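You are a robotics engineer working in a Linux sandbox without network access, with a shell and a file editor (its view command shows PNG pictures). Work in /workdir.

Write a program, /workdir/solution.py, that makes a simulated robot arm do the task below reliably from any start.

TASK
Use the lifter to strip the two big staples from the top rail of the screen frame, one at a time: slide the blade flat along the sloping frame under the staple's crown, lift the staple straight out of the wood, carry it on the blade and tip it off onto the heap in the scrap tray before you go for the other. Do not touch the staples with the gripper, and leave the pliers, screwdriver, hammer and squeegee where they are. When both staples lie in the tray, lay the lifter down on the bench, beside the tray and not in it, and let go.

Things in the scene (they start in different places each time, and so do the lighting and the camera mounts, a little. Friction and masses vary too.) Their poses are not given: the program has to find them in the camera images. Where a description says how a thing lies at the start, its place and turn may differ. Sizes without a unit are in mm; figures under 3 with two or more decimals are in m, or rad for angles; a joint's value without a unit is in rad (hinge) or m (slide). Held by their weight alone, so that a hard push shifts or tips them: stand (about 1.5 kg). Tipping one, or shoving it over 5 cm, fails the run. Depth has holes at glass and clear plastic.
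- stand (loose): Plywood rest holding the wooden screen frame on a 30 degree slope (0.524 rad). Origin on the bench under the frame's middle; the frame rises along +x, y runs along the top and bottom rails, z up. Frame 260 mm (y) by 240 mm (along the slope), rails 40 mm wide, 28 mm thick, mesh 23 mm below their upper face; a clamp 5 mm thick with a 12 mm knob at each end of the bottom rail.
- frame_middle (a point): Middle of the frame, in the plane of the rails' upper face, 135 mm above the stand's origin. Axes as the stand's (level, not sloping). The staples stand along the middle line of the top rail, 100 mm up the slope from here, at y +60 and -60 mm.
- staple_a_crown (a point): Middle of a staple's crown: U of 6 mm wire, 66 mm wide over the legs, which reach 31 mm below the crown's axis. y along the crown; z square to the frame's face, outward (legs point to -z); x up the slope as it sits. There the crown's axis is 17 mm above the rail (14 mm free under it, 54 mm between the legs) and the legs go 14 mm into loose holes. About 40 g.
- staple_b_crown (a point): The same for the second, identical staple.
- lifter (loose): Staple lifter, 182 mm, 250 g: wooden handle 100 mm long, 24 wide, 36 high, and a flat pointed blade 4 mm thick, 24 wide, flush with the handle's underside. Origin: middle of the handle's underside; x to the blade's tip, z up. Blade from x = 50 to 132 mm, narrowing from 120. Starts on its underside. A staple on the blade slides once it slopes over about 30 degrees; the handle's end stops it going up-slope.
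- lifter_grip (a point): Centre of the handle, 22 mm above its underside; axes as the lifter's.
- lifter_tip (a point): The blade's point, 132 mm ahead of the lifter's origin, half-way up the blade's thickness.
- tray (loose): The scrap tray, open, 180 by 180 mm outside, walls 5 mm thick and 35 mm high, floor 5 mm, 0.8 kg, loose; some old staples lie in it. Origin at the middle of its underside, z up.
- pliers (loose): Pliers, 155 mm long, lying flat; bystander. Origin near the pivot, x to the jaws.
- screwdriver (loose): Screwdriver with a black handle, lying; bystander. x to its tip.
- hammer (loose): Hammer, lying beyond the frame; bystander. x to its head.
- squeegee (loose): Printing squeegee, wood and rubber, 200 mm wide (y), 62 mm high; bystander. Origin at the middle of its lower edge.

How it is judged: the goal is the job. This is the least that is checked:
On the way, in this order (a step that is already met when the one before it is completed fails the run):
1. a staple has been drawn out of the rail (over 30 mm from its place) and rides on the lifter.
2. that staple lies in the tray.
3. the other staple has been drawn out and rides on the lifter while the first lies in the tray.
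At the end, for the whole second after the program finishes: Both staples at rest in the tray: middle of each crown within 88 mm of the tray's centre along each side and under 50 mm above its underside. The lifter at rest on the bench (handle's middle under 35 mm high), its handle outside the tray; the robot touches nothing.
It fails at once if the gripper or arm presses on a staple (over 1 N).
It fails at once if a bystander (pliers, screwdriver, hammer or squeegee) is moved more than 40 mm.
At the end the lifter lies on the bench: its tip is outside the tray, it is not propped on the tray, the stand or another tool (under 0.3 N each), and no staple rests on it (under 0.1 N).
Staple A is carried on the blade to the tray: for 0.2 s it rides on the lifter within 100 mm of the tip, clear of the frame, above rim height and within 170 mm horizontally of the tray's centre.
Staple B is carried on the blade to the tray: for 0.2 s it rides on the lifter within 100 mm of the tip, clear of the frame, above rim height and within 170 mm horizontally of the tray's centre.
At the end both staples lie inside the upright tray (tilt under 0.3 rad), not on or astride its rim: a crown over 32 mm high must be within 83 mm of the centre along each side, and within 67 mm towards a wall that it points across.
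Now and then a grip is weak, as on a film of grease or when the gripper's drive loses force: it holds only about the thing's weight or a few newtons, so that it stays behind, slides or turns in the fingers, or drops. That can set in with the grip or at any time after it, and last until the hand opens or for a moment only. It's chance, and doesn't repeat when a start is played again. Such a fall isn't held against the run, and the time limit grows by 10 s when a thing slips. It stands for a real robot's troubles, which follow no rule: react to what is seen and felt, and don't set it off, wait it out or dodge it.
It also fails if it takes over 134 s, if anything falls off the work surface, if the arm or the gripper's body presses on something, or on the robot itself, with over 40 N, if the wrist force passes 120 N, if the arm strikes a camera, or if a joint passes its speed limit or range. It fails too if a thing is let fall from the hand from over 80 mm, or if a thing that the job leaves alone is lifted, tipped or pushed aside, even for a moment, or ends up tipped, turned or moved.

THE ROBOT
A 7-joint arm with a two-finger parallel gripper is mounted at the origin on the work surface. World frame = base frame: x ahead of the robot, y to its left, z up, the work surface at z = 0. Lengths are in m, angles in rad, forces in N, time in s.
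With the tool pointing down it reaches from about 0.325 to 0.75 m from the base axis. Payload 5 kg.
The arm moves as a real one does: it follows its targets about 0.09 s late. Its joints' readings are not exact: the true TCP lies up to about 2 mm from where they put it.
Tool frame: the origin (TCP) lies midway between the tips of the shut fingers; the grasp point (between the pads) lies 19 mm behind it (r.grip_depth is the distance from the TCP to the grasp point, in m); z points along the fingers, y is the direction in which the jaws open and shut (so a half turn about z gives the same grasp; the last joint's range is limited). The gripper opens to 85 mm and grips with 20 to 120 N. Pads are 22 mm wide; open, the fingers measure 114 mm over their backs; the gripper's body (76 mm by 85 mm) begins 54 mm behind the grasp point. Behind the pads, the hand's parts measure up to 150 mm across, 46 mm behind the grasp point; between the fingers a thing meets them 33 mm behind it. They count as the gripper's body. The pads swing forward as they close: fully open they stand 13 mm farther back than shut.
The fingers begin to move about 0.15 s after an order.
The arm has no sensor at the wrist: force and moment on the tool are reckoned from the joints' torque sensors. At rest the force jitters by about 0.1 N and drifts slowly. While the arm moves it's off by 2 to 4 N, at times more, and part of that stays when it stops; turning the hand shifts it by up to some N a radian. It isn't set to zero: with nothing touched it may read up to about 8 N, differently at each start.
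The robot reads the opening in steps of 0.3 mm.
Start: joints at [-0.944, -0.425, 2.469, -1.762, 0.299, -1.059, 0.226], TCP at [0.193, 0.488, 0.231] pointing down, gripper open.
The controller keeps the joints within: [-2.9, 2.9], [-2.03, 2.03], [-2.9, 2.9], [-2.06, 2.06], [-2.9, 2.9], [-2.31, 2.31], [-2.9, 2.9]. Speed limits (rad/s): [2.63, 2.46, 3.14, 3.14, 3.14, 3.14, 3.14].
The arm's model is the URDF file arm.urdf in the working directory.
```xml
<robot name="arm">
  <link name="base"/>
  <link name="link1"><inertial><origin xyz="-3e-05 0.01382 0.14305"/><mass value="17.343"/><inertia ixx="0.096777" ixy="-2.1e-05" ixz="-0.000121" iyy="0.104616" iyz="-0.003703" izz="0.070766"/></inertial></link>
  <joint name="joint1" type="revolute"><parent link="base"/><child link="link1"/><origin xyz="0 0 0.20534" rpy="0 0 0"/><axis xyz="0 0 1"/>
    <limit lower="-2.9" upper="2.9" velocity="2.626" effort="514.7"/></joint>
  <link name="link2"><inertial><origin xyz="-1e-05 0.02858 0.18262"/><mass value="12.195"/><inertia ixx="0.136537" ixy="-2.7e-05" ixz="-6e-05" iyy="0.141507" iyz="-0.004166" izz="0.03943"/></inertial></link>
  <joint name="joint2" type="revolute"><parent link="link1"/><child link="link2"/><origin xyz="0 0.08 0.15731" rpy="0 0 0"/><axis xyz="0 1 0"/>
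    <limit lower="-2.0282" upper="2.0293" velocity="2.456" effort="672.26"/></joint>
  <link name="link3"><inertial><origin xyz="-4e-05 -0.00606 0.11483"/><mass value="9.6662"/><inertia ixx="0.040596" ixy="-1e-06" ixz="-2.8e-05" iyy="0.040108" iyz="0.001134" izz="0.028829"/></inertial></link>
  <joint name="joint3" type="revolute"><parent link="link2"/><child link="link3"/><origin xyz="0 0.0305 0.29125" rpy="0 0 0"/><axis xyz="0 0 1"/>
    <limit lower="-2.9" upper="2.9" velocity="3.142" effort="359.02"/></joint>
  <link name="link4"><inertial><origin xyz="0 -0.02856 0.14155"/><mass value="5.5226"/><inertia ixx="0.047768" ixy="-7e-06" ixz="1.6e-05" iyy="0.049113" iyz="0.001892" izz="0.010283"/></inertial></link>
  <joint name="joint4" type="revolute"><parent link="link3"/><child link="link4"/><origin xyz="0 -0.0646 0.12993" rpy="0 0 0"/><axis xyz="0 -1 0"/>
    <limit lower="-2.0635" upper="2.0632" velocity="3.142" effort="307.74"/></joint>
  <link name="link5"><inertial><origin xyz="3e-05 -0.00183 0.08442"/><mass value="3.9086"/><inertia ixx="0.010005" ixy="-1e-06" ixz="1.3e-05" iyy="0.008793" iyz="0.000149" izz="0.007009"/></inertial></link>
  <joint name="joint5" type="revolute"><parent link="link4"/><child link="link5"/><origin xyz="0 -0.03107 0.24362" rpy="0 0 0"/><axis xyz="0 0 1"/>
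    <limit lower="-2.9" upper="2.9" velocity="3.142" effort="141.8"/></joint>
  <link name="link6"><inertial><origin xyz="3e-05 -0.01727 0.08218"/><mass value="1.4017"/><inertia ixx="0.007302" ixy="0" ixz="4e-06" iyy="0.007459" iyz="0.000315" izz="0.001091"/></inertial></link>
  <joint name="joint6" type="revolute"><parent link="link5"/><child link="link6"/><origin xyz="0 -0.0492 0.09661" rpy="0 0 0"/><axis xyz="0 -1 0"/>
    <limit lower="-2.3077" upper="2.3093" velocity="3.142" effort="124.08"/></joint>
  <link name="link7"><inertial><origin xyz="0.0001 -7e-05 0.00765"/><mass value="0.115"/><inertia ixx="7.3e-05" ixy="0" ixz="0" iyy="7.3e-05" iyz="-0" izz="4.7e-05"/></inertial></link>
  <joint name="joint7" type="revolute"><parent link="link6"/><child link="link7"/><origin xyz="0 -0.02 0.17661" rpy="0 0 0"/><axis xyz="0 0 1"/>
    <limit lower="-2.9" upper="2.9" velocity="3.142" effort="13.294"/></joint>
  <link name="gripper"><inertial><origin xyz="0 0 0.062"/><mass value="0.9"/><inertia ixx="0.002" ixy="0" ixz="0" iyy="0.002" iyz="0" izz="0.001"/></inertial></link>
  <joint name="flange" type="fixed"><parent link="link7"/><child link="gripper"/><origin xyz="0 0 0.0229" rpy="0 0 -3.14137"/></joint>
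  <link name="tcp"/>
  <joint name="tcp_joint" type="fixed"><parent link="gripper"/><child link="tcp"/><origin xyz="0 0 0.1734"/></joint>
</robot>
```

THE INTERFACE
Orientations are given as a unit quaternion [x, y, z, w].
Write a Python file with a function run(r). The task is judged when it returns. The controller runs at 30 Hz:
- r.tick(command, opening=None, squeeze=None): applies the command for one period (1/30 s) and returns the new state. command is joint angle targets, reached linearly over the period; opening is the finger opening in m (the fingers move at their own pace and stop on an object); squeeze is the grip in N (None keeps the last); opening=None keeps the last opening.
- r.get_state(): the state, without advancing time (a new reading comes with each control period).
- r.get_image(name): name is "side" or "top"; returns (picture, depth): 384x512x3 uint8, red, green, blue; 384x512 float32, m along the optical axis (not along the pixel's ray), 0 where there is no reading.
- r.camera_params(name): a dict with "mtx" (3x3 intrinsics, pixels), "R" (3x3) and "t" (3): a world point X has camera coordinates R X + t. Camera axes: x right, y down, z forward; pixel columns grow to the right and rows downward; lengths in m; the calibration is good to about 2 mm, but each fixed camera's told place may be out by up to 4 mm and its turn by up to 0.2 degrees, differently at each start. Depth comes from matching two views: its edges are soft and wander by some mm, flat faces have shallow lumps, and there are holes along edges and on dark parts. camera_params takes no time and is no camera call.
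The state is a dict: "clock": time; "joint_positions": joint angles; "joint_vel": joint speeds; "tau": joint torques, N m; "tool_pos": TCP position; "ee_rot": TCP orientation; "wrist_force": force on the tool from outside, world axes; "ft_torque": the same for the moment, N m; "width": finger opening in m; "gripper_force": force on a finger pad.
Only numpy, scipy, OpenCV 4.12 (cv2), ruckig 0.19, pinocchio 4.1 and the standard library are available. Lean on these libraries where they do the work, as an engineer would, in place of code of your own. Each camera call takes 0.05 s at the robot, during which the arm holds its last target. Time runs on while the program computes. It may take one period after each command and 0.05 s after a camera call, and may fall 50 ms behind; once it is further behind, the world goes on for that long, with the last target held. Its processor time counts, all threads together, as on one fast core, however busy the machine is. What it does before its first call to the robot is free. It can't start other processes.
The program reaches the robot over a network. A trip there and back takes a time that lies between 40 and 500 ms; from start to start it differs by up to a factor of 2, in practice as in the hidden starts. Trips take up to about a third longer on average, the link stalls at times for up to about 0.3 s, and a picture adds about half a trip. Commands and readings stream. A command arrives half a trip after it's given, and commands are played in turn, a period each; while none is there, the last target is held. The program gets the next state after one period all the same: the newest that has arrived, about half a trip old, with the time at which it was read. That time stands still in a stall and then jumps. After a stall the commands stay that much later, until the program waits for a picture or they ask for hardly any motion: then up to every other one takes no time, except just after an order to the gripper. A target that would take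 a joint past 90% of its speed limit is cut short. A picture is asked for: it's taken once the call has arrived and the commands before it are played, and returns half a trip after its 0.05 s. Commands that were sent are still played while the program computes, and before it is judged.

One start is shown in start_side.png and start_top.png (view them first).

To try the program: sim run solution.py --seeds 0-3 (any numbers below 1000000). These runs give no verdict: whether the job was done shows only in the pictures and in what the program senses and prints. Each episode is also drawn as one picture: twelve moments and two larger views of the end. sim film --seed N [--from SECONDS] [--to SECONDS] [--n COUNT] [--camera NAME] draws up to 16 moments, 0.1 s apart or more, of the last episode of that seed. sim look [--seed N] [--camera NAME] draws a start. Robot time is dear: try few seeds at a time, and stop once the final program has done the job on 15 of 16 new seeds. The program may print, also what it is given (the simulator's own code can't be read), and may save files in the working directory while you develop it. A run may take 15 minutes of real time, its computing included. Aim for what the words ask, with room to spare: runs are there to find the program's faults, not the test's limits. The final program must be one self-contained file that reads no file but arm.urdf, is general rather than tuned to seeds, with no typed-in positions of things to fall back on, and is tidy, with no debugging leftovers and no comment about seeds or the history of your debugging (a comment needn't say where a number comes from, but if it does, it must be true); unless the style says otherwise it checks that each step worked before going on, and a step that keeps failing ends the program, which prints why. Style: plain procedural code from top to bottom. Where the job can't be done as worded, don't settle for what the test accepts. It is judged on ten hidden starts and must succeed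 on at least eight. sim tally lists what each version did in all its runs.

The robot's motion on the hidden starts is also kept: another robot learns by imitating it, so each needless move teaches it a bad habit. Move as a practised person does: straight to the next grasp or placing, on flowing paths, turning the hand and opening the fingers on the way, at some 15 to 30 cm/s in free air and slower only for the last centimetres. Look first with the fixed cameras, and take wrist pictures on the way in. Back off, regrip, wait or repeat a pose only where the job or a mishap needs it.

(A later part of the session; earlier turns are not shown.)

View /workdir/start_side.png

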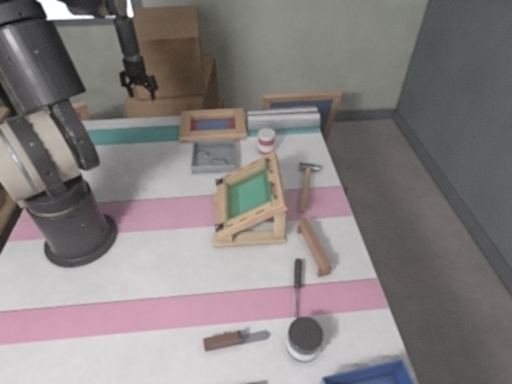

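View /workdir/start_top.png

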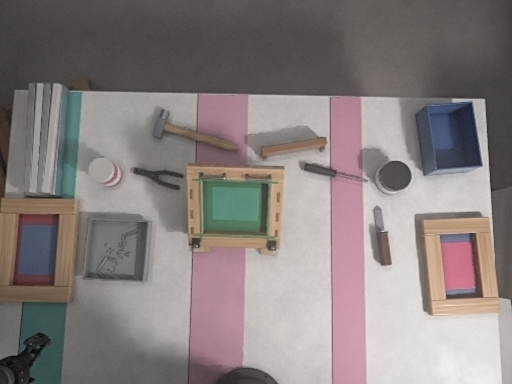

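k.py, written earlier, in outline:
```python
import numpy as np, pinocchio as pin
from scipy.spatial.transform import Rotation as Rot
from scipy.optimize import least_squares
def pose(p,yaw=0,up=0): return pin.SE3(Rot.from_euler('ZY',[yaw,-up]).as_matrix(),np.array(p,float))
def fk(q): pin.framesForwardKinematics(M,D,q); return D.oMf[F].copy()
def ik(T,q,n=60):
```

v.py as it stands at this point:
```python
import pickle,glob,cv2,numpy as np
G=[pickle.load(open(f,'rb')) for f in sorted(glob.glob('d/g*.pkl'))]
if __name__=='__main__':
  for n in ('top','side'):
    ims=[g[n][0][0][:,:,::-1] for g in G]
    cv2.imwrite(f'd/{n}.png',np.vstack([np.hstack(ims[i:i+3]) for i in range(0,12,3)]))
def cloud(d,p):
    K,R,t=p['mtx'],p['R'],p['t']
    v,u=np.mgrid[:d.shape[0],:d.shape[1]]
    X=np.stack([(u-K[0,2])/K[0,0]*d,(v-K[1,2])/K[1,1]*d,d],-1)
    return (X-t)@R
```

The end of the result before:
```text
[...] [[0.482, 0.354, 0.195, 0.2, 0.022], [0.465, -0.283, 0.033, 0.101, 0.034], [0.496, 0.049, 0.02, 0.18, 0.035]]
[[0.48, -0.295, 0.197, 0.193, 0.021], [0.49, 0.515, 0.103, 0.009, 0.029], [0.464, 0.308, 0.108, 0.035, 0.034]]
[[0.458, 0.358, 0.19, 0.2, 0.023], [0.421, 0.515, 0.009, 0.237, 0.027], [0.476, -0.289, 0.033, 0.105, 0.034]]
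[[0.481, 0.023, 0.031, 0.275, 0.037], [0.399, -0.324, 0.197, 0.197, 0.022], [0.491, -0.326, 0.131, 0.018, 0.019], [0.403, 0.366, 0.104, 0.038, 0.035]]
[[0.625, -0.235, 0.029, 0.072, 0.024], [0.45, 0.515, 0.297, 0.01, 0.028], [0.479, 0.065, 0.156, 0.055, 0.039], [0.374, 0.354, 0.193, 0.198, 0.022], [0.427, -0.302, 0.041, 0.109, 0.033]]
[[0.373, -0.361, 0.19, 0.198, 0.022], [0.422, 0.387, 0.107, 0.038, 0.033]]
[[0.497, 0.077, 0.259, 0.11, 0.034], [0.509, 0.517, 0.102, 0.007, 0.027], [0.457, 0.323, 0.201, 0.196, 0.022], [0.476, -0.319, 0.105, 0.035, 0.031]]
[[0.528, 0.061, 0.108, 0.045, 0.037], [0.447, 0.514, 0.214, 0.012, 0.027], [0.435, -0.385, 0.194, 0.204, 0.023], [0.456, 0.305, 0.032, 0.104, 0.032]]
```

```bash
cd /workdir; cat > k3.py <<'E'
from k import *
np.set_printoptions(precision=2,suppress=True,linewidth=200)
fr=[0,1,3,4,5,6]
def ik6(T,q,n=6):
    q=q.copy()
    for i in range(n):
        e=pin.log6(fk(q).actInv(T)).vector; J=pin.computeFrameJacobian(M,D,q,F)[:,fr]
        q[fr]+=J.T@np.linalg.solve(J@J.T+1e-5*np.eye(6),e)
    return q,np.linalg.norm(e)
def go(q,T):
    A=fk(q);m=9
    for s in np.linspace(0,1,20): q,e=ik6(pin.SE3.Interpolate(A,T,s),q,4)
    return q,(min((LIM-abs(q)).min(),-q[3]-.3) if e<1e-3 else -1)
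if __name__=='__main__':
 for j3 in (-.7,-1.,-1.3):
  for tilt in (5,10,15):
    H=pose([.015,0,.025],0,-np.radians(tilt))*pin.SE3(np.diag([1.,-1,-1]),np.zeros(3))*pose([0,0,.0187])
    qs=np.array([.6,1,j3,-1.7,1.2,-1,-.8])
    print('j3',j3,'tilt',tilt,'ins',np.array([go(qs,pose([.53,y,.135],a,np.pi/6)*pose([-.055,b,.004])*H)[1] for y,a,b in((0,0,.06),(0,0,-.06),(.06,.25,.06),(-.06,-.25,-.06),(-.06,.25,.06),(.06,-.25,-.06))]),
     'pick',np.array([go(qs,pose([x,y,0],a)*H)[1] for x,y in((.38,.28),(.5,.4),(.38,-.28),(.5,-.4)) for a in(-.4,.4)]))
    for tr in ([.37,.3],[.49,.39],[.37,-.3],[.49,-.39]):
        print('     tip',tr,np.array([go(qs,pose([*tr,.045],yaw,-.8)*pose([-.132-.0,0,0])*pose([-.015,0,-.015])*H)[1] for yaw in np.arange(-.9,1,.3)]))
E
python3 k3.py
```

```text
j3 -0.7 tilt 5 ins [0.16 0.18 0.16 0.16 0.16 0.11] pick [0.62 0.68 0.48 0.37 0.67 0.6  0.38 0.5 ]
     tip [0.37, 0.3] [0.63 0.5  0.39 0.31 0.27 0.29 0.38]
     tip [0.49, 0.39] [ 0.47  0.19 -0.15 -1.   -1.   -1.   -1.  ]
     tip [0.37, -0.3] [0.27 0.33 0.45 0.64 0.72 0.68 0.47]
     tip [0.49, -0.39] [-1.   -1.   -1.   -1.    0.    0.38  0.65]
j3 -0.7 tilt 10 ins [0.23 0.25 0.23 0.23 0.23 0.18] pick [0.69 0.78 0.38 0.19 0.77 0.65 0.2  0.42]
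     tip [0.37, 0.3] [0.55 0.42 0.31 0.22 0.17 0.19 0.28]
     tip [0.49, 0.39] [ 0.44  0.12 -0.33 -1.   -1.   -1.   -1.  ]
     tip [0.37, -0.3] [0.17 0.23 0.36 0.56 0.66 0.71 0.48]
     tip [0.49, -0.39] [-1.   -1.   -1.   -1.   -0.18  0.33  0.6 ]
j3 -0.7 tilt 15 ins [0.32 0.33 0.31 0.3  0.3  0.26] pick [ 0.76  0.77  0.28 -0.05  0.77  0.7  -0.03  0.33]
     tip [0.37, 0.3] [0.47 0.34 0.23 0.13 0.07 0.08 0.18]
     tip [0.49, 0.39] [ 0.41  0.05 -1.   -1.   -1.   -1.   -1.  ]
     tip [0.37, -0.3] [0.07 0.12 0.26 0.48 0.59 0.65 0.51]
     tip [0.49, -0.39] [-1.   -1.   -1.   -1.   -1.    0.26  0.55]
j3 -1.0 tilt 5 ins [0.23 0.24 0.22 0.22 0.21 0.2 ] pick [0.68 0.67 0.42 0.32 0.67 0.67 0.32 0.43]
     tip [0.37, 0.3] [0.42 0.32 0.24 0.19 0.18 0.22 0.33]
     tip [0.49, 0.39] [ 0.44  0.16 -0.16 -1.   -1.   -1.   -1.  ]
     tip [0.37, -0.3] [0.2  0.27 0.41 0.52 0.54 0.56 0.58]
     tip [0.49, -0.39] [-1.   -1.   -1.   -1.   -0.03  0.32  0.49]
j3 -1.0 tilt 10 ins [0.31 0.32 0.3  0.3  0.29 0.27] pick [0.68 0.64 0.33 0.14 0.63 0.65 0.15 0.36]
     tip [0.37, 0.3] [0.33 0.24 0.17 0.11 0.09 0.13 0.24]
     tip [0.49, 0.39] [ 0.39  0.1  -0.32 -1.   -1.   -1.   -1.  ]
     tip [0.37, -0.3] [0.11 0.18 0.32 0.46 0.48 0.51 0.52]
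     tip [0.49, -0.39] [-1.   -1.   -1.   -1.   -0.17  0.27  0.45]
j3 -1.0 tilt 15 ins [0.4  0.4  0.38 0.38 0.37 0.35] pick [ 0.65  0.6   0.23 -0.07  0.59  0.62 -0.06  0.27]
     tip [0.37, 0.3] [0.25 0.17 0.09 0.03 0.01 0.04 0.15]
     tip [0.49, 0.39] [ 0.33  0.03 -0.59 -1.   -1.   -1.   -1.  ]
     tip [0.37, -0.3] [0.02 0.09 0.24 0.4  0.43 0.45 0.46]
     tip [0.49, -0.39] [-1.   -1.   -1.   -1.   -0.41  0.21  0.4 ]
j3 -1.3 tilt 5 ins [0.26 0.26 0.24 0.24 0.23 0.23] pick [0.48 0.47 0.4  0.29 0.47 0.47 0.3  0.4 ]
     tip [0.37, 0.3] [0.18 0.12 0.08 0.07 0.08 0.15 0.26]
     tip [0.49, 0.39] [ 0.31  0.16 -0.16 -1.   -1.   -1.   -1.  ]
     tip [0.37, -0.3] [0.11 0.2  0.34 0.37 0.36 0.36 0.36]
     tip [0.49, -0.39] [-1.   -1.   -1.   -0.53 -0.04  0.28  0.35]
j3 -1.3 tilt 10 ins [0.34 0.35 0.33 0.33 0.31 0.31] pick [0.47 0.45 0.31 0.13 0.45 0.45 0.13 0.33]
     tip [0.37, 0.3] [ 0.1   0.05  0.02 -0.    0.01  0.07  0.18]
     tip [0.49, 0.39] [ 0.26  0.1  -0.3  -1.   -1.   -1.   -1.  ]
     tip [0.37, -0.3] [0.03 0.12 0.27 0.32 0.32 0.31 0.3 ]
     tip [0.49, -0.39] [-1.   -1.   -1.   -1.   -0.16  0.23  0.31]
j3 -1.3 tilt 15 ins [0.43 0.43 0.42 0.42 0.4  0.39] pick [ 0.46  0.43  0.22 -0.08  0.42  0.42 -0.07  0.24]
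     tip [0.37, 0.3] [ 0.02 -0.02 -0.05 -0.07 -0.06 -0.01  0.11]
     tip [0.49, 0.39] [ 0.21  0.04 -0.52 -1.   -1.   -1.   -1.  ]
     tip [0.37, -0.3] [-0.04  0.04  0.2   0.28  0.27  0.26  0.24]
     tip [0.49, -0.39] [-1.   -1.   -1.   -1.   -0.32  0.18  0.26]
```

```bash
cd /workdir; cat > k4.py <<'E'
from k3 import *
import time
H=pose([.015,0,.025],0,-np.radians(5))*pin.SE3(np.diag([1.,-1,-1]),np.zeros(3))*pose([0,0,.0187])
qs=np.array([.6,1,-1,-1.7,1.2,-1,-.8])
for y in (.33,-.33):
    q1,m=go(qs,pose([.44,y,.08],0)*H); print(q1,m)
    for s in np.linspace(0,1,9):
        T=fk(q0+(q1-q0)*s); print('  ',T.translation,T.rotation[:,2])
    N=20
    def res(x):
        Q=np.vstack([q0,x.reshape(-1,7),q1]); T=[fk(q) for q in Q]
        P=np.array([t.translation for t in T]); Z=np.array([t.rotation[:,2] for t in T])
        return np.r_[np.diff(Q,axis=0).ravel(),10*np.diff(P,axis=0).ravel(),3*np.diff(Q,2,axis=0).ravel(),30*np.diff(P,2,axis=0).ravel(),.7*Z[:,:2].ravel()]
    t=time.time();s=least_squares(res,np.linspace(q0,q1,N+1)[1:-1].ravel()); print(time.time()-t)
    for q in s.x.reshape(-1,7)[::2]:
        T=fk(q); print('  ',q,T.translation,T.rotation[:,2],np.arctan2(T.rotation[1,0],T.rotation[0,0]).round(2))
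E
python3 k4.py
```

```text
[ 1.    1.28 -1.   -1.04  1.02 -1.35  0.14] 0.7352820900877632
   [0.19 0.49 0.23] [ 0. -0. -1.]
   [0.21 0.54 0.36] [-0.09  0.32 -0.94]
   [0.25 0.55 0.45] [-0.21  0.55 -0.81]
   [0.32 0.54 0.46] [-0.29  0.69 -0.66]
   [0.38 0.52 0.39] [-0.32  0.74 -0.59]
   [0.41 0.48 0.28] [-0.33  0.7  -0.64]
   [0.42 0.43 0.16] [-0.31  0.56 -0.77]
   [0.43 0.36 0.09] [-0.25  0.31 -0.92]
   [0.45 0.33 0.09] [-0.09  0.   -1.  ]
0.24729514122009277
   [-0.81 -0.36  2.35 -1.87  0.25 -1.    0.22] [0.2  0.47 0.24] [ 0.04  0.03 -1.  ] 1.22
   [-0.55 -0.2   2.07 -2.05  0.14 -0.91  0.21] [0.22 0.44 0.24] [ 0.07  0.09 -0.99] 1.24
   [-0.29 -0.04  1.73 -2.11  0.01 -0.9   0.2 ] [0.24 0.42 0.24] [ 0.05  0.11 -0.99] 1.23
   [-0.03  0.1   1.34 -2.07 -0.1  -0.94  0.2 ] [0.27 0.4  0.23] [ 0.01  0.11 -0.99] 1.16
   [ 0.23  0.23  0.94 -1.96 -0.15 -0.99  0.19] [0.3  0.38 0.21] [-0.03  0.08 -1.  ] 1.04
   [ 0.48  0.36  0.55 -1.8  -0.11 -1.02  0.18] [0.33 0.37 0.19] [-0.06  0.06 -1.  ] 0.88
   [ 0.7   0.51  0.18 -1.61  0.02 -1.05  0.17] [0.36 0.36 0.17] [-0.09  0.05 -0.99] 0.68
   [ 0.87  0.7  -0.17 -1.42  0.24 -1.09  0.16] [0.38 0.35 0.15] [-0.1   0.04 -0.99] 0.46
   [ 0.97  0.92 -0.5  -1.25  0.53 -1.17  0.15] [0.41 0.34 0.12] [-0.1   0.03 -0.99] 0.25
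   [ 1.01  1.16 -0.83 -1.1   0.85 -1.28  0.14] [0.44 0.33 0.1 ] [-0.09  0.02 -1.  ] 0.06
[-0.19  1.29 -1.   -1.05  0.94 -1.3  -1.03] 0.7424961257177358
   [0.19 0.49 0.23] [ 0. -0. -1.]
   [0.29 0.5  0.36] [-0.04  0.33 -0.94]
   [0.41 0.45 0.45] [-0.02  0.58 -0.81]
   [0.53 0.34 0.45] [ 0.06  0.73 -0.68]
   [0.61 0.21 0.38] [ 0.16  0.77 -0.62]
   [0.63 0.06 0.26] [ 0.24  0.7  -0.68]
   [ 0.59 -0.08  0.14] [ 0.22  0.54 -0.81]
   [ 0.52 -0.22  0.08] [ 0.1   0.31 -0.95]
   [ 0.45 -0.33  0.09] [-0.09 -0.   -1.  ]
0.13039779663085938
   [-0.84 -0.38  2.32 -1.88  0.3  -1.03  0.16] [0.21 0.45 0.23] [ 0.01 -0.01 -1.  ] 1.19
   [-0.65 -0.27  2.   -2.09  0.28 -0.98  0.04] [0.24 0.36 0.23] [ 0.01 -0.02 -1.  ] 1.16
   [-0.49 -0.17  1.63 -2.21  0.22 -0.95 -0.09] [0.27 0.28 0.22] [-0.01 -0.01 -1.  ] 1.09
   [-0.37 -0.07  1.22 -2.26  0.13 -0.93 -0.22] [0.3  0.2  0.21] [-0.04  0.01 -1.  ] 0.99
   [-0.27  0.04  0.8  -2.22  0.06 -0.92 -0.34] [0.33 0.12 0.19] [-0.06  0.05 -1.  ] 0.83
   [-0.2   0.18  0.4  -2.1   0.05 -0.92 -0.47] [0.36 0.03 0.17] [-0.06  0.1  -0.99] 0.63
   [-0.13  0.37  0.04 -1.91  0.13 -0.94 -0.59] [ 0.38 -0.05  0.16] [-0.05  0.13 -0.99] 0.41
   [-0.09  0.59 -0.28 -1.68  0.31 -0.99 -0.72] [ 0.4  -0.13  0.14] [-0.04  0.12 -0.99] 0.21
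   [-0.09  0.86 -0.57 -1.43  0.55 -1.09 -0.85] [ 0.42 -0.21  0.12] [-0.04  0.09 -0.99] 0.05
   [-0.14  1.15 -0.85 -1.18  0.81 -1.23 -0.97] [ 0.44 -0.29  0.1 ] [-0.06  0.04 -1.  ] -0.02
```

```bash
cd /workdir; cat > solution.py <<'E'
"""Strip two staples from a screen frame with a lifter and tip them into the scrap tray."""
from collections import namedtuple
from itertools import combinations, product

import cv2
import numpy as np
import pinocchio as pin
from scipy.interpolate import BSpline
from scipy.optimize import least_squares

cv2.setNumThreads(1)

# The things, in m and rad.
SLOPE = 0.524
FRAME_HEIGHT = 0.135
STAPLE_UP = 0.100
STAPLE_SIDES = (0.060, -0.060)
HANDLE = ((-0.050, 0.050), (-0.012, 0.012), (0.0, 0.036))
TIP = 0.132
TRAY_HALF = 0.090
TRAY_RIM = 0.035

# The arm.
PERIOD = 1 / 30
MODEL = pin.buildModelFromUrdf("arm.urdf")
DATA = MODEL.createData()
TCP = MODEL.getFrameId("tcp")
JOINT_RANGE = np.array([2.9, 2.03, 2.9, 2.06, 2.9, 2.31, 2.9])
JOINT_SPEED = 0.55 * MODEL.velocityLimit
WORK_POSTURE = np.array([0.6, 1.0, -0.95, -1.7, 1.2, -1.0, -0.8])
FREE_JOINTS = [0, 1, 3, 4, 5, 6]

# The way of working.
FAST, MEDIUM, SLOW = 0.26, 0.12, 0.06
TURN_SPEED = 1.1
OPENING = 0.055
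SQUEEZE = 100.0
SKIM = 0.004
CARRY_PITCH = 0.15
TIP_PITCH = -0.80

View = namedtuple("View", "rgb points mtx rot origin")


class Failure(Exception):
    """A step that can't be completed."""


# ---------------------------------------------------------------- geometry

def pose(x=0.0, y=0.0, z=0.0, yaw=0.0, pitch=0.0, roll=0.0):
    """A rigid transform; a positive pitch raises the x axis."""
    return pin.SE3(pin.rpy.rpyToMatrix(roll, -pitch, yaw), np.array([x, y, z], float))


def place(frame, points):
    return np.asarray(points, float) @ frame.rotation.T + frame.translation


def heading(frame):
    return np.arctan2(frame.rotation[1, 0], frame.rotation[0, 0])


def wrap(angle):
    return (angle + np.pi) % (2 * np.pi) - np.pi


def grid(xs, ys, zs):
    return np.stack(np.meshgrid(xs, ys, zs, indexing="ij"), -1).reshape(-1, 3)


# ---------------------------------------------------------------- pictures

def look(r, name):
    """Take a picture; its depth is scaled so that the bench lies at z = 0."""
    rgb, depth = r.get_image(name)
    params = r.camera_params(name)
    mtx, rot = params["mtx"], params["R"]
    origin = -rot.T @ params["t"]
    rows, cols = np.indices(depth.shape, dtype=np.float32)
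    rays = np.dstack([cols, rows, np.ones_like(rows)]) @ (np.linalg.inv(mtx).T @ rot).astype(np.float32)
    rays *= np.where(depth > 0, depth, np.nan)[..., None]
    drop = -rays[::4, ::4, 2]
    scale = origin[2] / np.median(drop[abs(drop - origin[2]) < 0.02])
    return View(rgb.astype(np.float32), rays * np.float32(scale) + origin.astype(np.float32), mtx, rot, origin)


def project(view, points):
    seen = (points - view.origin) @ (view.mtx @ view.rot).T
    return seen[..., :2] / seen[..., 2:]


def sample(image, pixels):
    """Bilinear values of an image at an array of pixel positions."""
    flat = pixels.reshape(-1, 1, 2).astype(np.float32)
    values = cv2.remap(image, flat, None, cv2.INTER_LINEAR, borderMode=cv2.BORDER_REPLICATE)
    return values.reshape(pixels.shape[:-1] + image.shape[2:])


def warmth(rgb):
    """High on wood, about zero on the bench and on metal, negative on the mesh."""
    return (rgb[..., 0] - rgb[..., 2]) / (rgb[..., 0] + rgb[..., 2] + 10)


def blobs(view, mask, least):
    """World points and colours of each connected patch of a mask."""
    count, labels, stats, _ = cv2.connectedComponentsWithStats(mask.astype(np.uint8))
    patches = [labels == i for i in range(1, count) if stats[i, cv2.CC_STAT_AREA] >= least]
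    return [(view.points[patch], view.rgb[patch]) for patch in patches]


def footprint(points):
    """Centre, length, width and direction of the smallest rectangle round the points."""
    centre, (length, width), degrees = cv2.minAreaRect(points[:, :2].astype(np.float32))
    if length < width:
        length, width, degrees = width, length, degrees + 90
    return np.array(centre), length, width, np.radians(degrees)


def outline(box, frame, view):
    """The edges of a box that bound its silhouette."""
    eye = frame.actInv(view.origin)
    facing = [(eye[k] < box[k][0], eye[k] > box[k][1]) for k in range(3)]
    edges = []
    for (i, j), (a, b) in product(combinations(range(3), 2), product((0, 1), repeat=2)):
        if facing[i][a] != facing[j][b]:
            ends = np.array(box).T
            ends[:, i], ends[:, j] = box[i][a], box[j][b]
            edges.append(ends)
    return edges


def edge_marks(view, image, frame, edges, inside, reach):
    """Where the image falls off most steeply, going outwards across each model edge."""
    points, along = [], []
    for start, end in edges:
        count = max(2, int(np.linalg.norm(end - start) / 0.007))
        points.append(start + np.linspace(0, 1, count + 2)[1:-1, None] * (end - start))
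        along.append(np.tile(end - start, (count, 1)))
    points, along = np.vstack(points), np.vstack(along)
    pixels = project(view, place(frame, points))
    tangent = project(view, place(frame, points + 0.01 * along)) - pixels
    normal = tangent[:, ::-1] * [1, -1] / np.linalg.norm(tangent, axis=1, keepdims=True)
    normal *= np.sign(np.sum(normal * (pixels - project(view, place(frame, inside))), axis=1))[:, None]
    steps = np.arange(-reach - 1, reach + 1.01, 0.25)
    profile = sample(image, pixels[:, None] + steps[:, None] * normal[:, None])
    fall = profile[:, :-8] - profile[:, 8:]
    strength = fall.max(axis=1)
    peak = np.maximum(fall - 0.7 * strength[:, None], 0) + 1e-9
    shift = peak @ steps[4:-4] / peak.sum(axis=1)
    return points, pixels + shift[:, None] * normal, normal, np.clip(strength / 0.15, 0, 1)


def fit_edges(make_pose, guess, spread, views, find_marks, reaches=(4, 2.5, 2)):
    """Refine pose parameters until the model's edges lie on those in the pictures."""
    guess = params = np.array(guess, float)
    for reach in reaches:
        marks = [find_marks(view, make_pose(params), reach) for view in views]

        def misfit(trial):
            frame = make_pose(trial)
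            gaps = [weight * np.sum((project(view, place(frame, points)) - target) * normal, axis=1)
                    for view, (points, target, normal, weight) in zip(views, marks)]
            return np.concatenate(gaps + [(trial - guess) / spread])

        params = least_squares(misfit, params, loss="cauchy", f_scale=0.6, x_scale=spread, max_nfev=8).x
    return params


def box_marks(box):
    """An edge finder for a wooden box."""
    def find_marks(view, frame, reach):
        return edge_marks(view, warmth(view.rgb), frame, outline(box, frame, view), np.mean(box, axis=1), reach)
    return find_marks


# ---------------------------------------------------------------- finding things

def frame_pose(params):
    """The plane of the rails: x up the slope, z out of the frame's face."""
    return pose(params[0], params[1], FRAME_HEIGHT, params[2], SLOPE)


def frame_marks(view, frame, reach):
    """The frame's outline and the edges where its rails give way to the mesh."""
    wood = warmth(view.rgb)
    box = ((-0.120, 0.120), (-0.130, 0.130), (-0.028, 0.0))
    outer = edge_marks(view, wood, frame, outline(box, frame, view), np.zeros(3), reach)
    eye = frame.actInv(view.origin)
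    window = []
    for axis, sign in product((0, 1), (-1, 1)):
        ends = np.array([[-0.055, -0.060, 0.0], [0.055, 0.060, 0.0]])
        ends[:, axis] = sign * (0.080, 0.090)[axis]
        ends[:, 2] = -0.023 if sign * (eye[axis] - ends[0, axis]) < 0 else 0.0
        window.append(ends)
    inner = edge_marks(view, -wood, frame, window, np.zeros(3), reach)
    return [np.concatenate(pair) for pair in zip(outer, inner)]


def find_frame(top, side):
    """The frame's pose, and the two views shifted so that they agree about it."""
    height = top.points[..., 2]
    for points, colours in blobs(top, (height > 0.068) & (height < 0.22), 3000):
        centre, length, width, _ = footprint(points)
        if 0.23 < length < 0.31 and width > 0.18 and np.mean(colours[:, 1] > colours[:, 0]) > 0.15:
            break
    else:
        raise Failure("the screen frame is not in sight")
    rise = np.linalg.lstsq(np.c_[points[:, :2], np.ones(len(points))], points[:, 2], rcond=None)[0]
    guess = [*centre, np.arctan2(rise[1], rise[0])]
    spread = np.array([0.02, 0.02, 0.1])
    above = fit_edges(frame_pose, guess, spread, [top], frame_marks, (7, 4, 2.5, 2))
    beside = fit_edges(frame_pose, above, spread, [side], frame_marks)
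    print('frame', above.round(4), (beside - above).round(4), (guess - above).round(4))
    if np.any(abs(above - beside) > [0.02, 0.025, 0.06]):
        raise Failure("the cameras disagree about the screen frame")
    both = above + np.array([0.5, 0.3, 0.3]) * (beside - above)
    shifts = {"top": np.r_[(both - above)[:2], 0], "side": np.r_[(both - beside)[:2], 0]}
    return frame_pose(both), shifts


def shifted(view, shift):
    return view._replace(origin=view.origin + shift, points=view.points + shift.astype(np.float32))


def find_tray(top):
    """The tray's pose, from the square of grey rim that stands above the bench."""
    height = top.points[..., 2]
    rim = (height > 0.011) & (height < 0.05) & (abs(warmth(top.rgb)) < 0.12)
    best, best_score = None, 0.6
    for points, _ in blobs(top, rim, 200):
        centre, length, width, angle = footprint(points)
        if not 0.17 < width <= length < 0.23:
            continue
        tray = pose(*centre, 0, angle)
        edge = abs(place(tray.inverse(), points)[:, :2]).max(axis=1)
        score = np.mean(abs(edge - TRAY_HALF) < 0.015)
        if score > best_score:
            best, best_score = tray, score
    if best is None:
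        raise Failure("the tray is not in sight")
    return best


def blade_contrast(view, lifter):
    """How clearly the blade's two sides show in a picture."""
    xs = np.linspace(0.062, 0.118, 12)
    bands = [sample(view.rgb, project(view, place(lifter, grid(xs, ys, [0.004])))).mean(axis=0)
             for ys in ([-0.006, 0.0, 0.006], [-0.020], [0.020])]
    return min(np.linalg.norm(np.log((bands[0] + 5) / (beside + 5))) for beside in bands[1:])


def find_lifter(top, side):
    """The lifter's pose where it lies on the bench."""
    height = top.points[..., 2]
    brown = (height > 0.016) & (height < 0.05) & (warmth(top.rgb) > 0.1)
    for points, colours in blobs(top, brown, 120):
        centre, length, width, angle = footprint(points)
        if 0.085 < length < 0.125 and 0.015 < width < 0.045 and np.percentile(points[:, 2], 80) > 0.028:
            def lying(params):
                return pose(params[0], params[1], 0, params[2])
            lifter = lying(fit_edges(lying, [*centre, angle], np.array([0.01, 0.01, 0.1]),
                                     [top, side], box_marks(HANDLE)))
            ends = [lifter, lifter * pose(yaw=np.pi)]
            print('lifter', [[round(blade_contrast(v, end), 2) for v in (top, side)] for end in ends], colours.mean(0))
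            return max(ends, key=lambda end: blade_contrast(top, end) + blade_contrast(side, end))
    raise Failure("the lifter is not in sight")
E
cat > t1.py <<'E'
import time,sys
from v import G
from solution import *
class R:
    def __init__(s,g): s.g=g
    def get_image(s,n): return s.g[n][0]
    def camera_params(s,n): return s.g[n+'_p']
def draw(v,items,c,sz=60,k=4):
    u=project(v,np.array(c)).astype(int); M_=np.array([[k,0,-k*(u[0]-sz)],[0,k,-k*(u[1]-sz)]],float)
    im=cv2.warpAffine(v.rgb[:,:,::-1].astype(np.uint8),M_,(2*sz*k,2*sz*k),flags=cv2.INTER_CUBIC)
    for box,f in items:
        for e in outline(box,f,v):
            p=((project(v,place(f,e))-u+sz)*k*16).astype(int); cv2.line(im,tuple(p[0]),tuple(p[1]),(0,0,255),1,cv2.LINE_AA,4)
    return im
BL=((.05,.132),(-.012,.012),(0,.004))
if __name__=='__main__':
  T=[]
  for g in G:
    r=R(g); t=time.process_time(); top,side=look(r,'top'),look(r,'side'); t1=time.process_time()
    f,sh=find_frame(top,side); top,side=shifted(top,sh['top']),shifted(side,sh['side'])
    tr=find_tray(top); L=find_lifter(top,side); print(tr.translation.round(3),L.translation.round(3),round(heading(L),2),round(t1-t,3),round(time.process_time()-t1,3))
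    it=[(((-0.120, 0.120), (-0.130, 0.130), (-0.028, 0.0)),f),(HANDLE,L),(BL,L),(((-.09,.09),(-.09,.09),(0,.035)),tr)]
    T.append(np.vstack([draw(v,it,c,s,k) for c,s,k in ((f.translation,60,2),(tr.translation,60,2),(place(L,[.04,0,0]),40,3)) for v in (top,side)]))
  cv2.imwrite('d/a.png',np.hstack(T[:8]))
E
python3 t1.py
```

View /workdir/d/a.png

```text
frame [0.5284 0.034  0.1301] [-0.0043 -0.0056 -0.0079] [0.0145 0.003  0.013 ]
lifter [[np.float32(0.14), np.float32(0.08)], [np.float32(0.0), np.float32(0.0)]] [72.5931  58.02069 50.85517]
[ 0.437 -0.346  0.   ] [0.445 0.329 0.   ] 0.08 0.022 0.037
frame [ 0.617  -0.0571 -0.2152] [ 0.0033  0.0005 -0.0166] [ 0.0163 -0.008  -0.0032]
lifter [[np.float32(0.46), np.float32(0.75)], [np.float32(0.0), np.float32(0.0)]] [74.5814   59.251163 53.493023]
[ 0.477 -0.383  0.   ] [0.466 0.317 0.   ] 0.08 0.016 0.037
frame [ 0.5482 -0.0208  0.0757] [ 0.0079 -0.0086 -0.0136] [ 0.0182 -0.0081  0.0142]
lifter [[np.float32(0.62), np.float32(0.58)], [np.float32(0.01), np.float32(0.0)]] [89.32034 71.18615 66.34632]
[0.402 0.288 0.   ] [ 0.488 -0.359  0.   ] 0.16 0.007 0.036
frame [ 0.6097 -0.041  -0.0089] [ 0.0011 -0.0037 -0.0176] [ 0.0137 -0.0028  0.0084]
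lifter [[np.float32(0.08), np.float32(0.12)], [np.float32(0.0), np.float32(0.0)]] [121.74419   96.10078   87.139534]
[0.439 0.361 0.   ] [ 0.826 -0.21   0.   ] 1.85 0.006 0.037
frame [ 0.597   0.0064 -0.0413] [-0.0008 -0.0076  0.0047] [ 0.0147 -0.0047  0.0026]
lifter [[np.float32(0.02), np.float32(0.02)], [np.float32(0.17), np.float32(0.36)]] [100.2397    77.55805   73.764046]
[0.482 0.352 0.   ] [ 0.463 -0.281  0.   ] -0.03 0.006 0.036
frame [ 0.5661  0.0389 -0.124 ] [-0.0016 -0.0053  0.0165] [ 0.0178 -0.004  -0.0061]
lifter [[np.float32(0.15), np.float32(0.77)], [np.float32(0.01), np.float32(0.01)]] [68.435295 54.44706  48.341175]
[ 0.479 -0.296  0.   ] [0.466 0.308 0.   ] 0.56 0.009 0.039
frame [ 0.6058  0.0263 -0.0246] [-0.0028 -0.0021  0.0031] [0.0205 0.0008 0.027 ]
lifter [[np.float32(0.16), np.float32(0.21)], [np.float32(0.0), np.float32(0.0)]] [90.0069   67.131035 63.510345]
[0.456 0.357 0.   ] [ 0.476 -0.283  0.   ] 0.03 0.007 0.036
frame [0.5921 0.036  0.0599] [-0.0027 -0.0015 -0.0266] [ 0.0154 -0.0019  0.0142]
lifter [[np.float32(0.36), np.float32(0.5)], [np.float32(0.04), np.float32(0.01)]] [75.83111  62.662224 56.582222]
[ 0.399 -0.324  0.   ] [0.402 0.365 0.   ] 0.27 0.007 0.037
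frame [ 0.5792 -0.0168 -0.0745] [-0.0007 -0.006  -0.0014] [ 0.0198 -0.0048  0.018 ]
lifter [[np.float32(0.2), np.float32(0.1)], [np.float32(0.04), np.float32(0.03)]] [98.78073 72.45183 69.60797]
[0.373 0.352 0.   ] [ 0.428 -0.298  0.   ] 0.03 0.007 0.035
frame [0.6127 0.0065 0.1193] [-0.007  -0.0046 -0.0063] [ 0.0117  0.0022 -0.0085]
lifter [[np.float32(0.43), np.float32(0.25)], [np.float32(0.02), np.float32(0.01)]] [76.       58.801304 51.09772 ]
[ 0.369 -0.363  0.   ] [0.421 0.383 0.   ] 0.25 0.005 0.034
frame [ 0.5514 -0.0283  0.0624] [-0.0036  0.0015 -0.0013] [ 0.0135 -0.0059  0.002 ]
lifter [[np.float32(0.21), np.float32(0.21)], [np.float32(0.24), np.float32(0.4)]] [91.679245 73.06918  62.18239 ]
[0.455 0.324 0.   ] [ 0.809 -0.087  0.   ] -1.96 0.005 0.033
frame [ 0.6146 -0.0486 -0.1318] [ 0.0061 -0.0007 -0.0016] [ 0.0214 -0.0034 -0.0123]
lifter [[np.float32(0.01), np.float32(0.03)], [np.float32(0.37), np.float32(0.41)]] [81.4382  66.39888 58.5    ]
[ 0.436 -0.385  0.   ] [0.461 0.306 0.   ] -0.39 0.009 0.034
```

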